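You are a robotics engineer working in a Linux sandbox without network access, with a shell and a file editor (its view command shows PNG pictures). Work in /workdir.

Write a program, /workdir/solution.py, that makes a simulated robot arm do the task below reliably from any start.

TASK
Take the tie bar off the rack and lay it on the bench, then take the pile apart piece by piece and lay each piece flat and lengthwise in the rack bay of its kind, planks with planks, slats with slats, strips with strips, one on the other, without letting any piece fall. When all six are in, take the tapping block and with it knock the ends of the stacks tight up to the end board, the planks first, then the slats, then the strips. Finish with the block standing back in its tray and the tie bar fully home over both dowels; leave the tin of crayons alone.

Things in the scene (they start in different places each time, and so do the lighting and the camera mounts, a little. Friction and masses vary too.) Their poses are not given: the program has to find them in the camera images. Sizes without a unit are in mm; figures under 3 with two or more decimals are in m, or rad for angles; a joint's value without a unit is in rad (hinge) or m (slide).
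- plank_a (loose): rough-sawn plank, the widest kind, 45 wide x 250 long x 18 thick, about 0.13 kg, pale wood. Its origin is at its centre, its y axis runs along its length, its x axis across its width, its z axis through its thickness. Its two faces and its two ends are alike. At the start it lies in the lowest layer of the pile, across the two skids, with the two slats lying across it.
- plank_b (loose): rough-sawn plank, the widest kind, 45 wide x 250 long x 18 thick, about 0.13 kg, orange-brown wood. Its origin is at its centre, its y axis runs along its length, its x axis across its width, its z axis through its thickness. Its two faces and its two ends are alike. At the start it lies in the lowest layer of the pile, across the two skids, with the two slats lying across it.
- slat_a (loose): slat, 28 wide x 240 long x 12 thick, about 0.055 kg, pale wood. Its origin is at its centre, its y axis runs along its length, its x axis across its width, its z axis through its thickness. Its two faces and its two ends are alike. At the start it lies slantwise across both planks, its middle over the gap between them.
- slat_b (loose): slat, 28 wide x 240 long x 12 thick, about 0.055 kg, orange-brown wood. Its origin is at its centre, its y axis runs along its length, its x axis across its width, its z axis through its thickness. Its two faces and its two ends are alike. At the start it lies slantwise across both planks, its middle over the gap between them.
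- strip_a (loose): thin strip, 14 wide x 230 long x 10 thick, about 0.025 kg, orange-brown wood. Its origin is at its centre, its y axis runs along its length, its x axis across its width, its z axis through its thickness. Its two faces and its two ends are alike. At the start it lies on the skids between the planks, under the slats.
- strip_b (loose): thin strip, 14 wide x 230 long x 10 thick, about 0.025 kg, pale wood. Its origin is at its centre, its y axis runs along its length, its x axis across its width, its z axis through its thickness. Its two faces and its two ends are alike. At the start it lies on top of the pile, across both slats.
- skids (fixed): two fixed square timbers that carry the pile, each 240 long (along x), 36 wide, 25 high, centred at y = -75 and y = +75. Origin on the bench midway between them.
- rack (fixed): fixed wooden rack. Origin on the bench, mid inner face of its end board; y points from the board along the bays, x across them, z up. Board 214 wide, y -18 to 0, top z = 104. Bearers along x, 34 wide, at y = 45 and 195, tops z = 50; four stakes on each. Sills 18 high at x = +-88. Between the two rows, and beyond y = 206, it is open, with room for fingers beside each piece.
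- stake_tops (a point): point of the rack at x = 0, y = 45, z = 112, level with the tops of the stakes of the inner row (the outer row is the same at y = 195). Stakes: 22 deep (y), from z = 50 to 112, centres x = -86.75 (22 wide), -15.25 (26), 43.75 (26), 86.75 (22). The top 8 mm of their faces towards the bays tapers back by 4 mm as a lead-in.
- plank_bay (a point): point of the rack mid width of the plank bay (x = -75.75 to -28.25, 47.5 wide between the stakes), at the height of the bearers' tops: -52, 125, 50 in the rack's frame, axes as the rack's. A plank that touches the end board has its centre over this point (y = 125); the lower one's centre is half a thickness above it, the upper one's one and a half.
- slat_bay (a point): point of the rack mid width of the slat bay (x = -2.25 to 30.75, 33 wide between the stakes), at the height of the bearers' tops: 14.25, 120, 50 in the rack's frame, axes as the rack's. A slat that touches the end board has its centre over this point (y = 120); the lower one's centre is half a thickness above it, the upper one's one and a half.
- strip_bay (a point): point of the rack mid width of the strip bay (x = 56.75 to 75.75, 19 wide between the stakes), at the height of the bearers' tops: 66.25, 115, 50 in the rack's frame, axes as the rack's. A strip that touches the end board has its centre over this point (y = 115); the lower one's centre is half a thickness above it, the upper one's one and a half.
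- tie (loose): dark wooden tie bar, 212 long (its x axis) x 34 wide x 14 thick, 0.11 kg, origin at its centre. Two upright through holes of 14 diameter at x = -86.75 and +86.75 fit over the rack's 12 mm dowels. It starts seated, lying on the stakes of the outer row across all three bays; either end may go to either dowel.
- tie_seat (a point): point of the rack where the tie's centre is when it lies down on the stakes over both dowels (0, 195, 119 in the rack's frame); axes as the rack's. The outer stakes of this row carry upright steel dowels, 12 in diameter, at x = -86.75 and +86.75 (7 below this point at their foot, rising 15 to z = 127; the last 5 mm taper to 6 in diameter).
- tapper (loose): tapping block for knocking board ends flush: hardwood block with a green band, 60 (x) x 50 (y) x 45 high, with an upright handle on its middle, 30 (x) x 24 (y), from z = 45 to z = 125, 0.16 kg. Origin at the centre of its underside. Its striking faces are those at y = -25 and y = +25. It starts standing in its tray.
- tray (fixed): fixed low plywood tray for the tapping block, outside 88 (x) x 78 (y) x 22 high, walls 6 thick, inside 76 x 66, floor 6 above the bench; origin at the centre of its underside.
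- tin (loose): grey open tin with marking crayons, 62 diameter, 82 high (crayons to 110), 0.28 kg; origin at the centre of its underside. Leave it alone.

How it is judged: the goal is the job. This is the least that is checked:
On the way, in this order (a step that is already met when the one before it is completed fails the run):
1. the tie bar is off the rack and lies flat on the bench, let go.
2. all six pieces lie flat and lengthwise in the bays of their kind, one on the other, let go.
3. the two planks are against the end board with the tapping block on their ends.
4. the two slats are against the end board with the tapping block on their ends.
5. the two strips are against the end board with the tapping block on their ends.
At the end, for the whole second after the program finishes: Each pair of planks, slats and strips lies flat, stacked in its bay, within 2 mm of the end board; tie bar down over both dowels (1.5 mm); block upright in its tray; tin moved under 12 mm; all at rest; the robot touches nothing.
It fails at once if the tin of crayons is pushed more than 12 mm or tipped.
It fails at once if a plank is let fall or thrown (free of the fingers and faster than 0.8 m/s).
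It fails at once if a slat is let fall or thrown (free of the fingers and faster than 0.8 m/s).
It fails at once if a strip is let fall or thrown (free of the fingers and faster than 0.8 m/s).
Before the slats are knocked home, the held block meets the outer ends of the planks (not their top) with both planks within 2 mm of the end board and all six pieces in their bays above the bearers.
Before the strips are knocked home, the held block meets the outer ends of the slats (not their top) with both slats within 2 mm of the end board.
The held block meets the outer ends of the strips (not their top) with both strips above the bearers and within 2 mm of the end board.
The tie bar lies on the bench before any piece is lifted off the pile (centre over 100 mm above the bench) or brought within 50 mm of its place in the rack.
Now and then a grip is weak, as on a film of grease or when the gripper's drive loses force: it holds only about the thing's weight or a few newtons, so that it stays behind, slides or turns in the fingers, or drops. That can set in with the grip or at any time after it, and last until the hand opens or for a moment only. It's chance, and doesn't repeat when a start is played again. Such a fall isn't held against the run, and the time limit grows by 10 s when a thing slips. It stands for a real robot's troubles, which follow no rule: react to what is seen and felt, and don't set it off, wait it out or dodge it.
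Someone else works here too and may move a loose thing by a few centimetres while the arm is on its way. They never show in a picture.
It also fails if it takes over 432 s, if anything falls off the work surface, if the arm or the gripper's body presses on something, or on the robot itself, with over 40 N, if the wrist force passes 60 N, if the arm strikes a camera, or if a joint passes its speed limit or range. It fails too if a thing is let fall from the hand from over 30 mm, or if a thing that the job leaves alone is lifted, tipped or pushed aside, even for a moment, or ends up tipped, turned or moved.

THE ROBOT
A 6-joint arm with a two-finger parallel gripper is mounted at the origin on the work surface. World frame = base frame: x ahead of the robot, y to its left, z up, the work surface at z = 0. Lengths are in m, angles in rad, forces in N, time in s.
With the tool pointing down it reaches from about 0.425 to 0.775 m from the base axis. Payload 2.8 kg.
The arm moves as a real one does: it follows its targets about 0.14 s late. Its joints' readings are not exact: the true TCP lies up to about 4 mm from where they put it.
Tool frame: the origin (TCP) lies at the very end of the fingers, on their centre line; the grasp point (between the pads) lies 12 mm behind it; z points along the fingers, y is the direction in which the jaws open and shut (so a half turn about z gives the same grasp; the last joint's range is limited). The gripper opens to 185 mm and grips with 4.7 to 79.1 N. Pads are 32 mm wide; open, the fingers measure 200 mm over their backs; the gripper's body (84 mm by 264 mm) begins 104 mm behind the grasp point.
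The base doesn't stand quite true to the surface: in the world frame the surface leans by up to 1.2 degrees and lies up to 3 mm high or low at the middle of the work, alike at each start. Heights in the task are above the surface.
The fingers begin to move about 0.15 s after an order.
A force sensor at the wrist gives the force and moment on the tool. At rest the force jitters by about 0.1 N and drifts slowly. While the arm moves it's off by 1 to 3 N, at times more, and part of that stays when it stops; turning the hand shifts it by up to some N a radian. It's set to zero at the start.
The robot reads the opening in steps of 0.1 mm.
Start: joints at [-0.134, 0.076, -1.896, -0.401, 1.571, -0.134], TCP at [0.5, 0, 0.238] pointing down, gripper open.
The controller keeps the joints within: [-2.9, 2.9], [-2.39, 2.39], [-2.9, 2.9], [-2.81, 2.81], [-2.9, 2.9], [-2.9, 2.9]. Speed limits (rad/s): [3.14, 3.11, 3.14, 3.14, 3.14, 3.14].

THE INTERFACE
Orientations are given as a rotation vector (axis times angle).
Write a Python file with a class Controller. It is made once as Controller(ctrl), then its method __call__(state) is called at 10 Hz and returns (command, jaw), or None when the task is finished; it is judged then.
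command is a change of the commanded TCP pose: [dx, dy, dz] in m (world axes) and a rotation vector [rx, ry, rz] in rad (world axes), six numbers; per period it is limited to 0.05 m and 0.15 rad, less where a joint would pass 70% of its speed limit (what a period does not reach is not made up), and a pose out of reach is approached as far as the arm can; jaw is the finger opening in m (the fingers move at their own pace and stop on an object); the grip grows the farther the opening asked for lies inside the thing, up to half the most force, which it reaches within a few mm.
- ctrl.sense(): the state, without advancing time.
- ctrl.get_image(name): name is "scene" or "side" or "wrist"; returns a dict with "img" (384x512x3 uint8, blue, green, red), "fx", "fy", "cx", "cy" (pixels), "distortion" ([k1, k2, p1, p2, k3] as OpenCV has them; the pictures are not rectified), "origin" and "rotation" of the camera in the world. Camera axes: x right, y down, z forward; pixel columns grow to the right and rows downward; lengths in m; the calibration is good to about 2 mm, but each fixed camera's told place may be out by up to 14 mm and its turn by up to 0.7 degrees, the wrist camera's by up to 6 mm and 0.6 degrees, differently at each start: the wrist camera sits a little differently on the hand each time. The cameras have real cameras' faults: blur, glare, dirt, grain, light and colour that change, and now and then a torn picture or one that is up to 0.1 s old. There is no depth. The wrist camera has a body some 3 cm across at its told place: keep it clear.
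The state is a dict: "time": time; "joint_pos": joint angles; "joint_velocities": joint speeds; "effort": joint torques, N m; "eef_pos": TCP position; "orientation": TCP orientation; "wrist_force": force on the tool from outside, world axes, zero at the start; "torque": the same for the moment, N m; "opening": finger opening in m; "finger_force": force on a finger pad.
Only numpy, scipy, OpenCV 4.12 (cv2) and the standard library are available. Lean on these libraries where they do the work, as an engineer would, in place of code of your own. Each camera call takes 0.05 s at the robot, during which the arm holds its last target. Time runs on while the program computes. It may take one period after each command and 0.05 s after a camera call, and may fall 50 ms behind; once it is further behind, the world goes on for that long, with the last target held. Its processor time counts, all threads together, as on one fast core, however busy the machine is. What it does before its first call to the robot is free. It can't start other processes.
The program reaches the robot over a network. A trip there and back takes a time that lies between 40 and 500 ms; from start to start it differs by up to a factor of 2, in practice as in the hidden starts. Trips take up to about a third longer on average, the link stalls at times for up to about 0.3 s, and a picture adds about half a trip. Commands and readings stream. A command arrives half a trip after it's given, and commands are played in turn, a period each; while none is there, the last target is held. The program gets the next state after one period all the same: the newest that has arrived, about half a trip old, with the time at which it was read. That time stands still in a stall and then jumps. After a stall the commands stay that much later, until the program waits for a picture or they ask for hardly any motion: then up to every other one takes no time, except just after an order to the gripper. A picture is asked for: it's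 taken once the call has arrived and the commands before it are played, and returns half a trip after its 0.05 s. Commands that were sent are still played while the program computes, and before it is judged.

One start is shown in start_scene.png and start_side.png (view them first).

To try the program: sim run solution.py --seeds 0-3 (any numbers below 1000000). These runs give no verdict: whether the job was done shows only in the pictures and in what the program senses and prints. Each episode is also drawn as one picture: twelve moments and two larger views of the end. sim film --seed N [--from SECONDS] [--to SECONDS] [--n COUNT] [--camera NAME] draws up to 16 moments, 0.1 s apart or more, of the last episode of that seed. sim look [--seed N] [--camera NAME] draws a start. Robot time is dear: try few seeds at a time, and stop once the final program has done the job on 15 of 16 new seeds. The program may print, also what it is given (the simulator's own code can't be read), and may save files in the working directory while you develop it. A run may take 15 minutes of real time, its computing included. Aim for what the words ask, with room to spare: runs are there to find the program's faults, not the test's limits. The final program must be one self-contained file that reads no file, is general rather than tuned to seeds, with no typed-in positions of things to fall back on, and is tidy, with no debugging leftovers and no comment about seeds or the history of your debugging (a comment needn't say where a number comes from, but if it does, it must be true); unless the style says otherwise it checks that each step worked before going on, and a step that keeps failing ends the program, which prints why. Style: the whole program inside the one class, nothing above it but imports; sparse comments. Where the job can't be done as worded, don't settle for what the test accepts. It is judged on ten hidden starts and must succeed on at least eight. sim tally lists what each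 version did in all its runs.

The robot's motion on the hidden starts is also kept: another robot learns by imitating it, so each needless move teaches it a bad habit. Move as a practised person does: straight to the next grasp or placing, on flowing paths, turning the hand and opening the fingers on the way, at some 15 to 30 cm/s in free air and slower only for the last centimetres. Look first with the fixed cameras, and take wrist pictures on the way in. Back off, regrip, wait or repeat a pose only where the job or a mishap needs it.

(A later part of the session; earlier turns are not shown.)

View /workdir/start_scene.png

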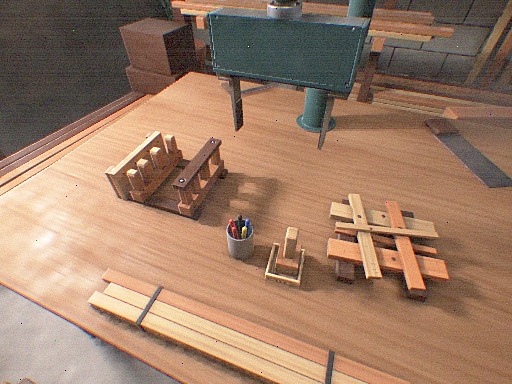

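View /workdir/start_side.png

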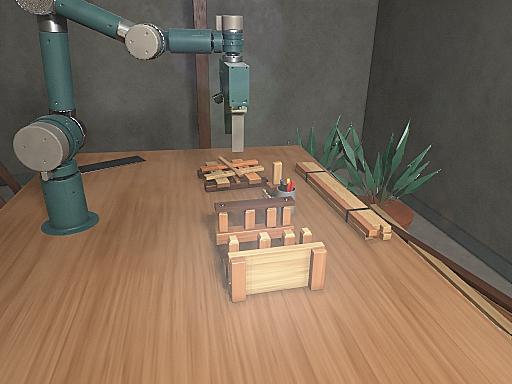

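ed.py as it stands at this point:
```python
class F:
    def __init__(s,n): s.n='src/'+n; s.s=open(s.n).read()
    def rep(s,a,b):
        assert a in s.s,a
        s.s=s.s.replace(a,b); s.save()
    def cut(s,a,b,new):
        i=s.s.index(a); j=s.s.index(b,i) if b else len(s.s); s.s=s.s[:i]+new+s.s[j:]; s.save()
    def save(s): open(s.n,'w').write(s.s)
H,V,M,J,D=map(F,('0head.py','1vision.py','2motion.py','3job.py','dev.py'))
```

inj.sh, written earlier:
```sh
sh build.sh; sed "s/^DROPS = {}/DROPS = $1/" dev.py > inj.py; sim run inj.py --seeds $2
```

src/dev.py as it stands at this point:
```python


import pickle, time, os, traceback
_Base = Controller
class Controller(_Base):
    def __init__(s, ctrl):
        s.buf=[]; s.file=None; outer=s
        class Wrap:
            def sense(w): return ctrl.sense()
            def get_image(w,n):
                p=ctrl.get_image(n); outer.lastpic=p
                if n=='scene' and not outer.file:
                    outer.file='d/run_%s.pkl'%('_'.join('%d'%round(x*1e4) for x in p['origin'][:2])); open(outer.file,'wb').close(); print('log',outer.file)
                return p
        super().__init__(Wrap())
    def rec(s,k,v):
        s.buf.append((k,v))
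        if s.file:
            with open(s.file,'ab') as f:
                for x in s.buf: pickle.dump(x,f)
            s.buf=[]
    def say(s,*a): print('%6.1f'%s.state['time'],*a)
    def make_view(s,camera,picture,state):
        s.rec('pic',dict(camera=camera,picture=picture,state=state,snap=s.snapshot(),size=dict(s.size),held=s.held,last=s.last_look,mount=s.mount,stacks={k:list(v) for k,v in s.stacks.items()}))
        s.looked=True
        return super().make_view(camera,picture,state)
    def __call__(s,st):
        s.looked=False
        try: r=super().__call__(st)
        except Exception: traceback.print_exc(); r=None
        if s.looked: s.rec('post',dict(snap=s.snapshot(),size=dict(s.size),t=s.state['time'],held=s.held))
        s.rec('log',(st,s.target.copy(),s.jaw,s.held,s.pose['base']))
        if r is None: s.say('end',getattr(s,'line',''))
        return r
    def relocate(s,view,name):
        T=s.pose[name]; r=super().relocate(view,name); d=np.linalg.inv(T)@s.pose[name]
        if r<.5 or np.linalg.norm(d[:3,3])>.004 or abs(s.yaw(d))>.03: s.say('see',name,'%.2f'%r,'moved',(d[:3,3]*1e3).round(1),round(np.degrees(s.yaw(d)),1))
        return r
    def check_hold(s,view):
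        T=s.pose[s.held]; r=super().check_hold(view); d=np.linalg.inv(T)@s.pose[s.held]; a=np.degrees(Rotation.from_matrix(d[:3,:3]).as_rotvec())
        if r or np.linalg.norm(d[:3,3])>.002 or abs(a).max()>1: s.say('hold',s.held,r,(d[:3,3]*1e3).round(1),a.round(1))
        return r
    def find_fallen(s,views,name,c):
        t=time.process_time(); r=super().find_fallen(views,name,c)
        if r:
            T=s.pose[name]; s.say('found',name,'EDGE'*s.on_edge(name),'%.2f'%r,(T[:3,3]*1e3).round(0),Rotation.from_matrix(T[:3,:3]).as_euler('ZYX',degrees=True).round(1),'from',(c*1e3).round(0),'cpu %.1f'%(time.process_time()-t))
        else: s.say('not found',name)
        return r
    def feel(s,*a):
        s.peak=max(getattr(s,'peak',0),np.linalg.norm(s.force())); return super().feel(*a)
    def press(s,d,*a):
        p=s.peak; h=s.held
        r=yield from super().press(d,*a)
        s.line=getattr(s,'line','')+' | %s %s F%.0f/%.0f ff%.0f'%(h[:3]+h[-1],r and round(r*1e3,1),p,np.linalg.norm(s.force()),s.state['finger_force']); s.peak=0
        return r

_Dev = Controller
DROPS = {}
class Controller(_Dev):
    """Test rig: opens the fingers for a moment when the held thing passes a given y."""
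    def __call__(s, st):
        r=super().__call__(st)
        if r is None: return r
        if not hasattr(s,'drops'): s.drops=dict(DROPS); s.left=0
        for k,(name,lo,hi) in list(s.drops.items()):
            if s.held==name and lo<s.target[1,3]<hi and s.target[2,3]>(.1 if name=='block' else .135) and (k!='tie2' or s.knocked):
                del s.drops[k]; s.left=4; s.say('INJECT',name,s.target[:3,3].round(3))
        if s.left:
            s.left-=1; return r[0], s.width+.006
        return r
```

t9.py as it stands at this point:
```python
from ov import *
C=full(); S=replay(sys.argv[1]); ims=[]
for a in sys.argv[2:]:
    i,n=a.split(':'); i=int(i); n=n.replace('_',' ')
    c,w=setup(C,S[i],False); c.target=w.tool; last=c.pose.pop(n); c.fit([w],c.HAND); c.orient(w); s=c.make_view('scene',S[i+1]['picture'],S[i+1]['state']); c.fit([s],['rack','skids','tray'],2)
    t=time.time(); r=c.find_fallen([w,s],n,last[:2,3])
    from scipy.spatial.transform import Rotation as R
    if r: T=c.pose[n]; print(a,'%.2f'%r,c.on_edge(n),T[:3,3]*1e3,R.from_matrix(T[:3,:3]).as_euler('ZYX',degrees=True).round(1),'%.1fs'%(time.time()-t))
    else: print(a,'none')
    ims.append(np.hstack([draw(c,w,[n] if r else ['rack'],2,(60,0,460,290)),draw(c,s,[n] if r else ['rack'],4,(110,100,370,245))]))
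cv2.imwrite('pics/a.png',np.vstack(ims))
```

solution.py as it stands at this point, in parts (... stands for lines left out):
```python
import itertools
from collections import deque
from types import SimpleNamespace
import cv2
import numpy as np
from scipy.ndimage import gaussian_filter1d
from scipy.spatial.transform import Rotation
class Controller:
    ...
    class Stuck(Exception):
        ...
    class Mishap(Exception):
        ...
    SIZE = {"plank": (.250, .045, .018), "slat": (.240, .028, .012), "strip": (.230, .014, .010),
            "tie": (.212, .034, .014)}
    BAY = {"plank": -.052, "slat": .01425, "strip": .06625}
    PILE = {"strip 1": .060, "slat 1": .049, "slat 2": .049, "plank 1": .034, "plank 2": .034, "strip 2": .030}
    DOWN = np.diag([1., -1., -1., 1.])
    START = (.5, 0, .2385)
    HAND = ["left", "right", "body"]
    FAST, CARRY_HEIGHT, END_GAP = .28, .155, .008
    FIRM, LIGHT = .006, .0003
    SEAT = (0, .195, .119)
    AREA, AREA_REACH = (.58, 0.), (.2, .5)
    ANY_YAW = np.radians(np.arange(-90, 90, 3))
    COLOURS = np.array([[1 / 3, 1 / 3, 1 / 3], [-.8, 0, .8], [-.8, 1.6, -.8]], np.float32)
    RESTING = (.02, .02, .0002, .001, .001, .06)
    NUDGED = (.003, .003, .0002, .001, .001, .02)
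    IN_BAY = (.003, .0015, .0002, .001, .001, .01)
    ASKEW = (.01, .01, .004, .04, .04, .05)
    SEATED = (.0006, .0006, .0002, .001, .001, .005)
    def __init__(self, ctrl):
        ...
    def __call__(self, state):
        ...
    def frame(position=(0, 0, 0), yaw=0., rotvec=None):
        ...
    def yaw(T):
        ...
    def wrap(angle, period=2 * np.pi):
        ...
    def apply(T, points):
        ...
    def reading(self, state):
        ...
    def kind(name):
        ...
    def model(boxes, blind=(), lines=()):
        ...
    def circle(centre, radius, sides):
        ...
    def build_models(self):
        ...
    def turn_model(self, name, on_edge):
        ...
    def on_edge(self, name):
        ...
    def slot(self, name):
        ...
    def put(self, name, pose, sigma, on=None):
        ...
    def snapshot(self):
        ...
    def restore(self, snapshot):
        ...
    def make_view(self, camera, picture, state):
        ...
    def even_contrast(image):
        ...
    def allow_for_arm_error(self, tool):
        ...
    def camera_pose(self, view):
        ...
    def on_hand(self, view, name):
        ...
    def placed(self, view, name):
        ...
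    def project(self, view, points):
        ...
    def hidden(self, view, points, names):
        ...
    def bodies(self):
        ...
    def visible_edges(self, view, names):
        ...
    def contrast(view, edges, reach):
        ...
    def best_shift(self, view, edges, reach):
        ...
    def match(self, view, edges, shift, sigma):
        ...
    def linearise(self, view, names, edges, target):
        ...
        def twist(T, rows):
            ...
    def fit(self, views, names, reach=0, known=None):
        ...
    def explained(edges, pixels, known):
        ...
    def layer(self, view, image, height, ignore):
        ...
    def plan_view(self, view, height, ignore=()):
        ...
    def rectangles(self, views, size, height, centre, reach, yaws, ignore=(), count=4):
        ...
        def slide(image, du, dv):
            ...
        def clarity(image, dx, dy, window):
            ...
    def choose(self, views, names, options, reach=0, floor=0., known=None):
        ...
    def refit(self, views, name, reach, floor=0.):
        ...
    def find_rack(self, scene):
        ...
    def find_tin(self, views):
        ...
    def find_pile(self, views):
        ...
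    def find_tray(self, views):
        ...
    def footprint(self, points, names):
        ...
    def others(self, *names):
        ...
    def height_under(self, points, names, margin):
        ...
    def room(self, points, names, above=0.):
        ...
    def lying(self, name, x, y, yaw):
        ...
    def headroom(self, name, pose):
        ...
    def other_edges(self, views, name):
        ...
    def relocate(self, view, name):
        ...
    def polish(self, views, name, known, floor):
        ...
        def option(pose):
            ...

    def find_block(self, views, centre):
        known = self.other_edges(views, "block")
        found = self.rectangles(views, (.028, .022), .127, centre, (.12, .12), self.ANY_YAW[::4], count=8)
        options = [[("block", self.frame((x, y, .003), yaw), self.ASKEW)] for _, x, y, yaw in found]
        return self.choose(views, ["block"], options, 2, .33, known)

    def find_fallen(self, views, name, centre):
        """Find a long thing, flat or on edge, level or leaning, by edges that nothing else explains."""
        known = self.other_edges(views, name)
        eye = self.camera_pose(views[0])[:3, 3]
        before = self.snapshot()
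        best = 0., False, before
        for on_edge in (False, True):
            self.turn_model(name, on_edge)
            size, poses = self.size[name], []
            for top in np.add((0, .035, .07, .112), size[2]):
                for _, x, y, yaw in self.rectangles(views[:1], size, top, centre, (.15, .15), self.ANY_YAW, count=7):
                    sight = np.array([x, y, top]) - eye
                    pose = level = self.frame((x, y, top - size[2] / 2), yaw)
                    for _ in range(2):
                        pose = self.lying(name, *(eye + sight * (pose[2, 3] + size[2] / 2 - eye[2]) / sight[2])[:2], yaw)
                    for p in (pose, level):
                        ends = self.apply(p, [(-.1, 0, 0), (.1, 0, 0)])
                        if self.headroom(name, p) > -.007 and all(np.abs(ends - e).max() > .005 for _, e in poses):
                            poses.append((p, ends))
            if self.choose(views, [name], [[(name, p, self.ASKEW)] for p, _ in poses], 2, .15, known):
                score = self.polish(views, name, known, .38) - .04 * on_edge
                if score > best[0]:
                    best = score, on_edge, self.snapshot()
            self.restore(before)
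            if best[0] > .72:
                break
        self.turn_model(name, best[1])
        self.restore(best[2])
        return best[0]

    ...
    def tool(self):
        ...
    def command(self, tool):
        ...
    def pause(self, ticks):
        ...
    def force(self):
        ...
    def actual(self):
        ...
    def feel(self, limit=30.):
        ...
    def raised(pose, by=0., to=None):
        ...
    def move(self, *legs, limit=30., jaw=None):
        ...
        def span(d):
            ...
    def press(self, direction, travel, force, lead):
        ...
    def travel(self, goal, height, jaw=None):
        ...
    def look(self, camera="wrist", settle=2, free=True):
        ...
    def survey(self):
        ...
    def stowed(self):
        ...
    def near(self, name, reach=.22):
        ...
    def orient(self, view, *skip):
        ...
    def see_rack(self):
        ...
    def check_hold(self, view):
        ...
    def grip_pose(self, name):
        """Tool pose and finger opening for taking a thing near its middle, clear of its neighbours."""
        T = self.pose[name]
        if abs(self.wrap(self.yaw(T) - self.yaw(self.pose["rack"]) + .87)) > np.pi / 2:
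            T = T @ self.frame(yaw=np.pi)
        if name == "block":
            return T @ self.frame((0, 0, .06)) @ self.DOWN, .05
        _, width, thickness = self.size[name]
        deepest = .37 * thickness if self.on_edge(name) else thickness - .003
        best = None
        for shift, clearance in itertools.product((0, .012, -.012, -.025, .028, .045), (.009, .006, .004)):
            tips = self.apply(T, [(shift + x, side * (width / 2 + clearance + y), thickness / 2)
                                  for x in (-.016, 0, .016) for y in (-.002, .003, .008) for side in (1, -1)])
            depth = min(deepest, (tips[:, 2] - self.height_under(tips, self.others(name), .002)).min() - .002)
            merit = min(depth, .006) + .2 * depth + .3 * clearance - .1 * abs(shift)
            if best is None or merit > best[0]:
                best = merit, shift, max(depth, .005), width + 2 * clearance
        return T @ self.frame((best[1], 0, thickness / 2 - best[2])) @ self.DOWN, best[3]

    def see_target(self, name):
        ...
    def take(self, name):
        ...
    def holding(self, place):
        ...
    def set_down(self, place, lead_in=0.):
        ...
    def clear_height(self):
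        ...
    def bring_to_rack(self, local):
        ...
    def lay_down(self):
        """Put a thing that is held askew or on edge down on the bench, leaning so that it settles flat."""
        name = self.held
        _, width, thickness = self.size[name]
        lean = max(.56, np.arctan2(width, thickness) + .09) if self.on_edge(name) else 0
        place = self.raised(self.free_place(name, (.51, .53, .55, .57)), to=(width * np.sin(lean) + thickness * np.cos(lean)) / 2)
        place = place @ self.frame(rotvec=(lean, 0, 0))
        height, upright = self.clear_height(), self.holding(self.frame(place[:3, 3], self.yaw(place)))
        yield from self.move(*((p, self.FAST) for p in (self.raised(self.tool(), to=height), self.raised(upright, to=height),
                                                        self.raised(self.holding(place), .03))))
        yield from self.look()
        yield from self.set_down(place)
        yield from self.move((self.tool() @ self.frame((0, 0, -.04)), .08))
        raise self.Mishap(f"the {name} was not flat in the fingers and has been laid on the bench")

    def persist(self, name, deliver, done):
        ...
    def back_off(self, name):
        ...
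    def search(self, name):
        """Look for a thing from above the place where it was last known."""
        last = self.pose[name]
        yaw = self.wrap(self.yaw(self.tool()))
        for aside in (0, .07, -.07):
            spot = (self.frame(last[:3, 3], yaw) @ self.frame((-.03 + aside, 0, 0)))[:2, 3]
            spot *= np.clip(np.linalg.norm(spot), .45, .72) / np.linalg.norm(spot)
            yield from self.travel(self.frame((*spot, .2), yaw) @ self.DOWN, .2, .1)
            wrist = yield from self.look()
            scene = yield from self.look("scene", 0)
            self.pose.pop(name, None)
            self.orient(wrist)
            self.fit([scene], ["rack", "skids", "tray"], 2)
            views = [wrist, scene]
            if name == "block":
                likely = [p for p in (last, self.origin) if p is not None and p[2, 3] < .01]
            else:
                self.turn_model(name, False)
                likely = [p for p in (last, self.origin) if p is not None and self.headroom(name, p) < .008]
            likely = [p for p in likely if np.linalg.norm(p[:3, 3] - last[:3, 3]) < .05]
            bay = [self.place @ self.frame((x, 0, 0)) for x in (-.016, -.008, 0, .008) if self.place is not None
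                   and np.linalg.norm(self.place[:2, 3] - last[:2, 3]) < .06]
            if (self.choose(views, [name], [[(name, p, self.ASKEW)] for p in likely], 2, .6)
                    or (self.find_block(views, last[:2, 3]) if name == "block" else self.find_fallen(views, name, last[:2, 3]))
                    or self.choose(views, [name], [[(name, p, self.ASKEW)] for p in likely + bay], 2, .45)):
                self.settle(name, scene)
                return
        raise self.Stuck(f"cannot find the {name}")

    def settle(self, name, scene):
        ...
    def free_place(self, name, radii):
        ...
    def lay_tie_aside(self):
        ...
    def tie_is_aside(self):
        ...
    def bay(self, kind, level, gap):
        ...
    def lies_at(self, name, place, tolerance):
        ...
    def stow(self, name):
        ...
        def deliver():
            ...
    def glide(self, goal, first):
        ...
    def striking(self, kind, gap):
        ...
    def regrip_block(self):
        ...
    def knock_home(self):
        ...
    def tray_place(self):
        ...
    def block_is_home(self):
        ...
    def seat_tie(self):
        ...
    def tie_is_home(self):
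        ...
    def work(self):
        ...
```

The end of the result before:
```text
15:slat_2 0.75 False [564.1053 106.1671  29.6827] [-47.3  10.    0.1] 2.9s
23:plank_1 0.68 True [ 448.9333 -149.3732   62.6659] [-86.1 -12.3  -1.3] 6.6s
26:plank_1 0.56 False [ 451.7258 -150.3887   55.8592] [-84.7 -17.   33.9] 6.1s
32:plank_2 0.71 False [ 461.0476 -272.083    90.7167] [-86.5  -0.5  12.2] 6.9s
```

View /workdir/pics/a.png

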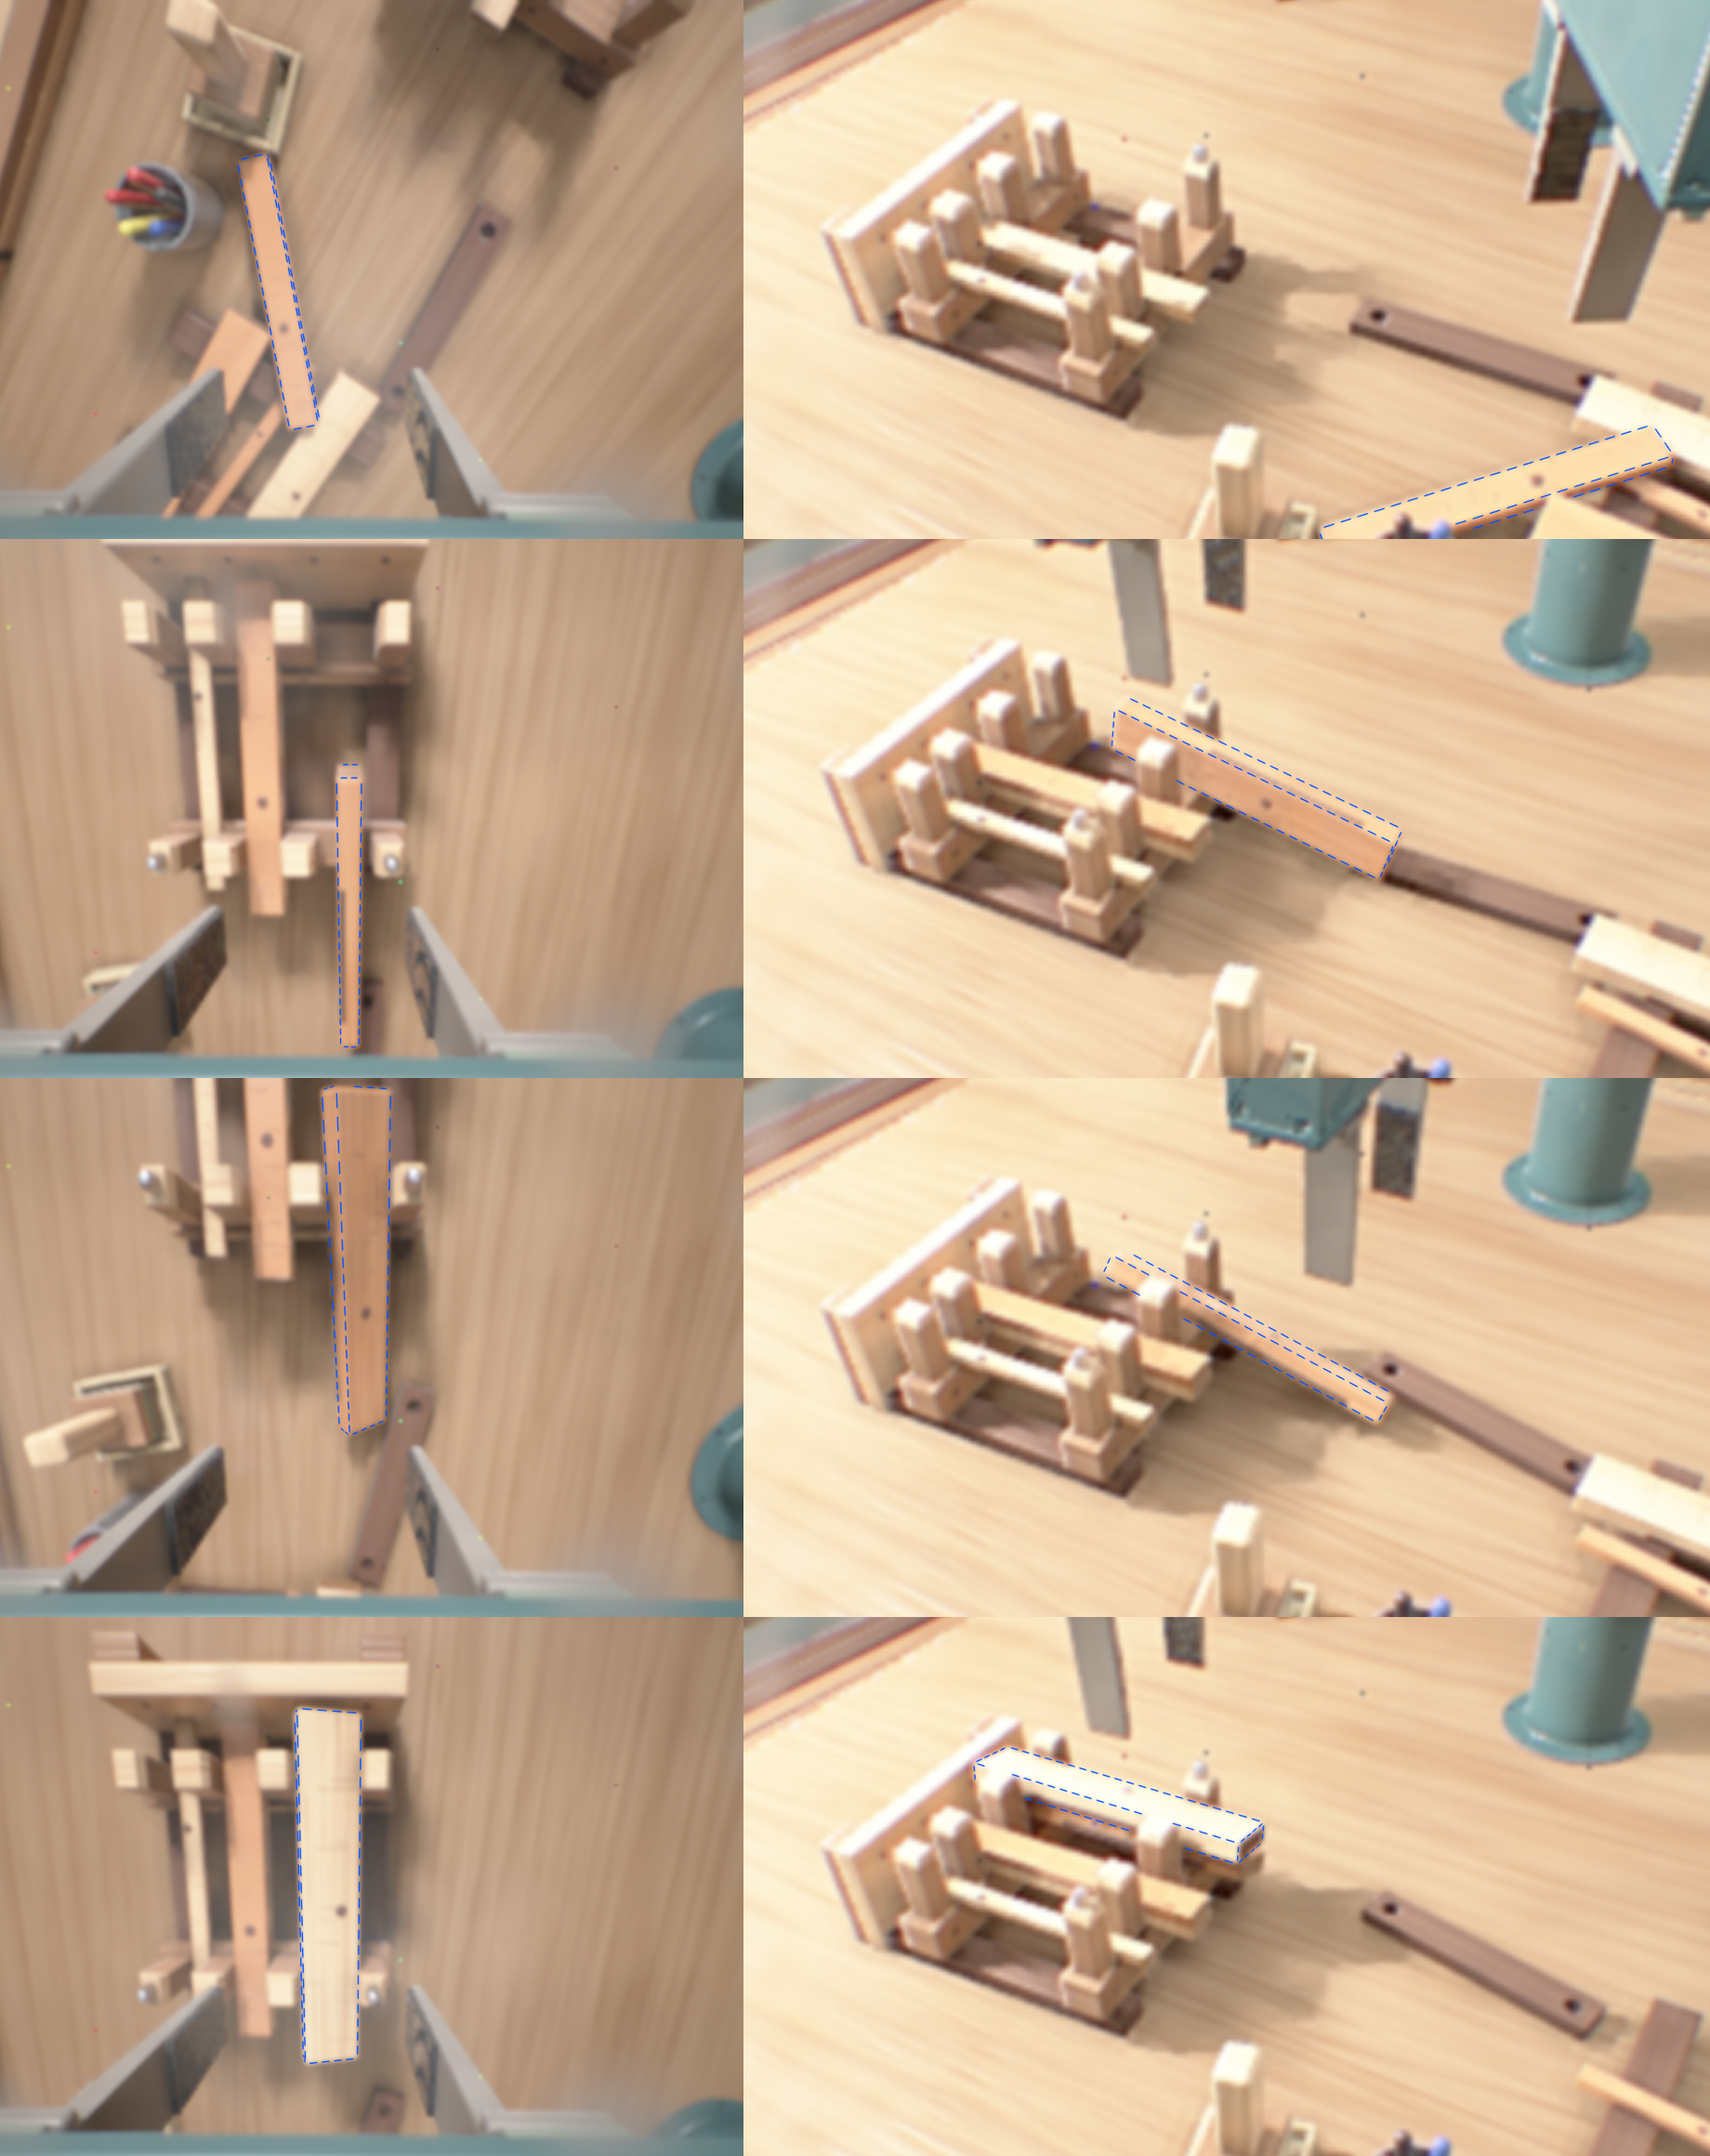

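```bash
cd /workdir; python3 - <<'E'
from ed import *
J.rep('''        _, width, thickness = self.size[name]
        deepest''','''        roll = np.arctan2(T[2, 1], T[2, 2])
        T = T @ self.frame(rotvec=(np.clip(roll, -.2, .2) - roll, 0, 0))  # Any more, and the hand's body would be too low.
        _, width, thickness = self.size[name]
        deepest''')
V.rep("def find_fallen(self, views, name, centre):","def find_fallen(self, views, name, centre, yaws):")
V.rep("centre, (.15, .15), self.ANY_YAW, count=7)","centre, (.15, .15), yaws, count=7)")
J.rep("self.find_fallen(views, name, last[:2, 3]))","self.find_fallen(views, name, last[:2, 3], yaws))")
J.rep("            likely = [p for p in likely if","            yaws = self.yaw(last) + self.ANY_YAW[np.abs(self.ANY_YAW) < (2 if aside else .7)]\n            likely = [p for p in likely if")
D.rep("def find_fallen(s,views,name,c):","def find_fallen(s,views,name,c,y):"); D.rep("find_fallen(views,name,c)\n","find_fallen(views,name,c,y)\n")
E
sed -i 's/c.find_fallen(\[w,s\],n,last\[:2,3\])/c.find_fallen([w,s],n,last[:2,3],c.yaw(last)+c.ANY_YAW[abs(c.ANY_YAW)<.7])/' t9.py
sh inj.sh "{1:('strip 1',-.2,-.14),2:('slat 1',-.4,-.25),4:('plank 1',-.2,-.14),5:('plank 2',-.4,-.26),6:('strip 2',-.25,-.2),7:('block',-.05,.0),'tie2':('tie',-.17,-.12)}" 8-9
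```

```text
seed 8: ran (174.76 s, 23.97 s of it while the program computed)
  peaks (forces smoothed over 0.04 s; joint_speed as a share of its limit): {'wrist_N': 20.28, 'joint_speed': 0.54}
  printed:
    log d/run_9982_1816.pkl
      17.0 INJECT strip 1 [ 0.574 -0.145  0.158]
    18.0 s: the strip 1 slipped out of the fingers
      20.5 found strip 1  0.72 [ 569. -114.   35.] [-87.2 -16.    0.3] from [ 576. -213.] cpu 5.7
      29.4 hold strip 1 True [-0.4  0.   0.2] [0.  4.  0.1]
      39.4 INJECT slat 1 [ 0.528 -0.253  0.15 ]
    40.7 s: the slat 1 slipped out of the fingers
      43.0 found slat 1  0.69 [ 526. -264.   57.] [-86.8   0.1  -0.4] from [ 524. -240.] cpu 5.1
    52.2 s: the slat 2 slipped out of the fingers
      68.1 see strip 2 0.74 moved [-6.4 -0.2  0. ] -0.5
      71.9 INJECT plank 1 [ 0.455 -0.144  0.157]
    72.9 s: the plank 1 slipped out of the fingers
      75.4 found plank 1  0.72 [ 454. -155.   51.] [-87.  -13.3  -2.1] from [ 455. -213.] cpu 4.2
      95.5 INJECT plank 2 [ 0.462 -0.264  0.15 ]
    96.5 s: the plank 2 slipped out of the fingers
      98.9 found plank 2  0.50 [ 460. -269.   77.] [-86.5  -0.7   5.2] from [ 457. -242.] cpu 5.1
     110.0 INJECT strip 2 [ 0.578 -0.224  0.152]
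    111.3 s: the strip 2 slipped out of the fingers
     113.6 found strip 2  0.51 [ 578. -238.   65.] [-87.2   0.3 -14.5] from [ 578. -260.] cpu 5.2
     129.9 INJECT block [ 0.669 -0.028  0.104]
    131.0 s: the block slipped out of the fingers
     159.0 INJECT tie [ 0.487 -0.137  0.161]
    160.1 s: the tie slipped out of the fingers
     162.3 found tie  0.73 [482. -96.   6.] [23.   0.2 -0.2] from [ 500. -181.] cpu 2.6
     173.3 end  | tiee 0.5 F15/8 ff10 | str1 -2.2 F10/10 ff8 | sla2 -0.0 F11/7 ff10 | pla1 0.5 F15/7 ff15 | str2 -0.7 F11/2 ff20 | blok -0.5 F7/10 ff39 | blok -0.1 F12/10 ff39 | blok 0.0 F11/10 ff39 | blok 0.7 F10/4 ff12 | tiee 0.8 F8/19 ff11
seed 9: ran (83.43 s, 19.61 s of it while the program computed)
  peaks (forces smoothed over 0.04 s; joint_speed as a share of its limit): {'wrist_N': 17.9, 'joint_speed': 0.52}
  printed:
    log d/run_9606_1624.pkl
    6.0 s: the tie is not where it was
       8.3 found tie  0.54 [ 531. -222.  117.] [ 3.8 -0.2  0. ] from [ 510. -223.] cpu 4.6
      23.7 see strip 1 0.59 moved [  6.7 -16.2  -0. ] 1.0
      27.5 INJECT strip 1 [ 0.573 -0.167  0.159]
    28.6 s: the strip 1 slipped out of the fingers
      31.0 found strip 1  0.78 [559. -70.  28.] [-87.   -0.1   0.8] from [ 574. -242.] cpu 3.3
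    39.4 s: no firm grip on the strip 1
      42.3 found strip 1  0.60 [561. -84.  31.] [-87.2 -12.    1.4] from [560. -77.] cpu 6.0
    51.2 s: no firm grip on the strip 1
      54.0 found strip 1  0.65 [547. -74.  13.] [-86.8  -2.1  -0.1] from [561. -85.] cpu 4.9
    63.1 s: no firm grip on the strip 1
    70.9 s: no firm grip on the strip 1
    79.1 s: no firm grip on the strip 1
    Stopped at 81.9 s: still no success with the strip 1: no firm grip on the strip 1
      81.9 end  | tiee 1.2 F17/10 ff10
seed 8 drawn, picture: /workdir/pics/film_32_8.png
seed 9 drawn, picture: /workdir/pics/film_32_9.png
2 run
```

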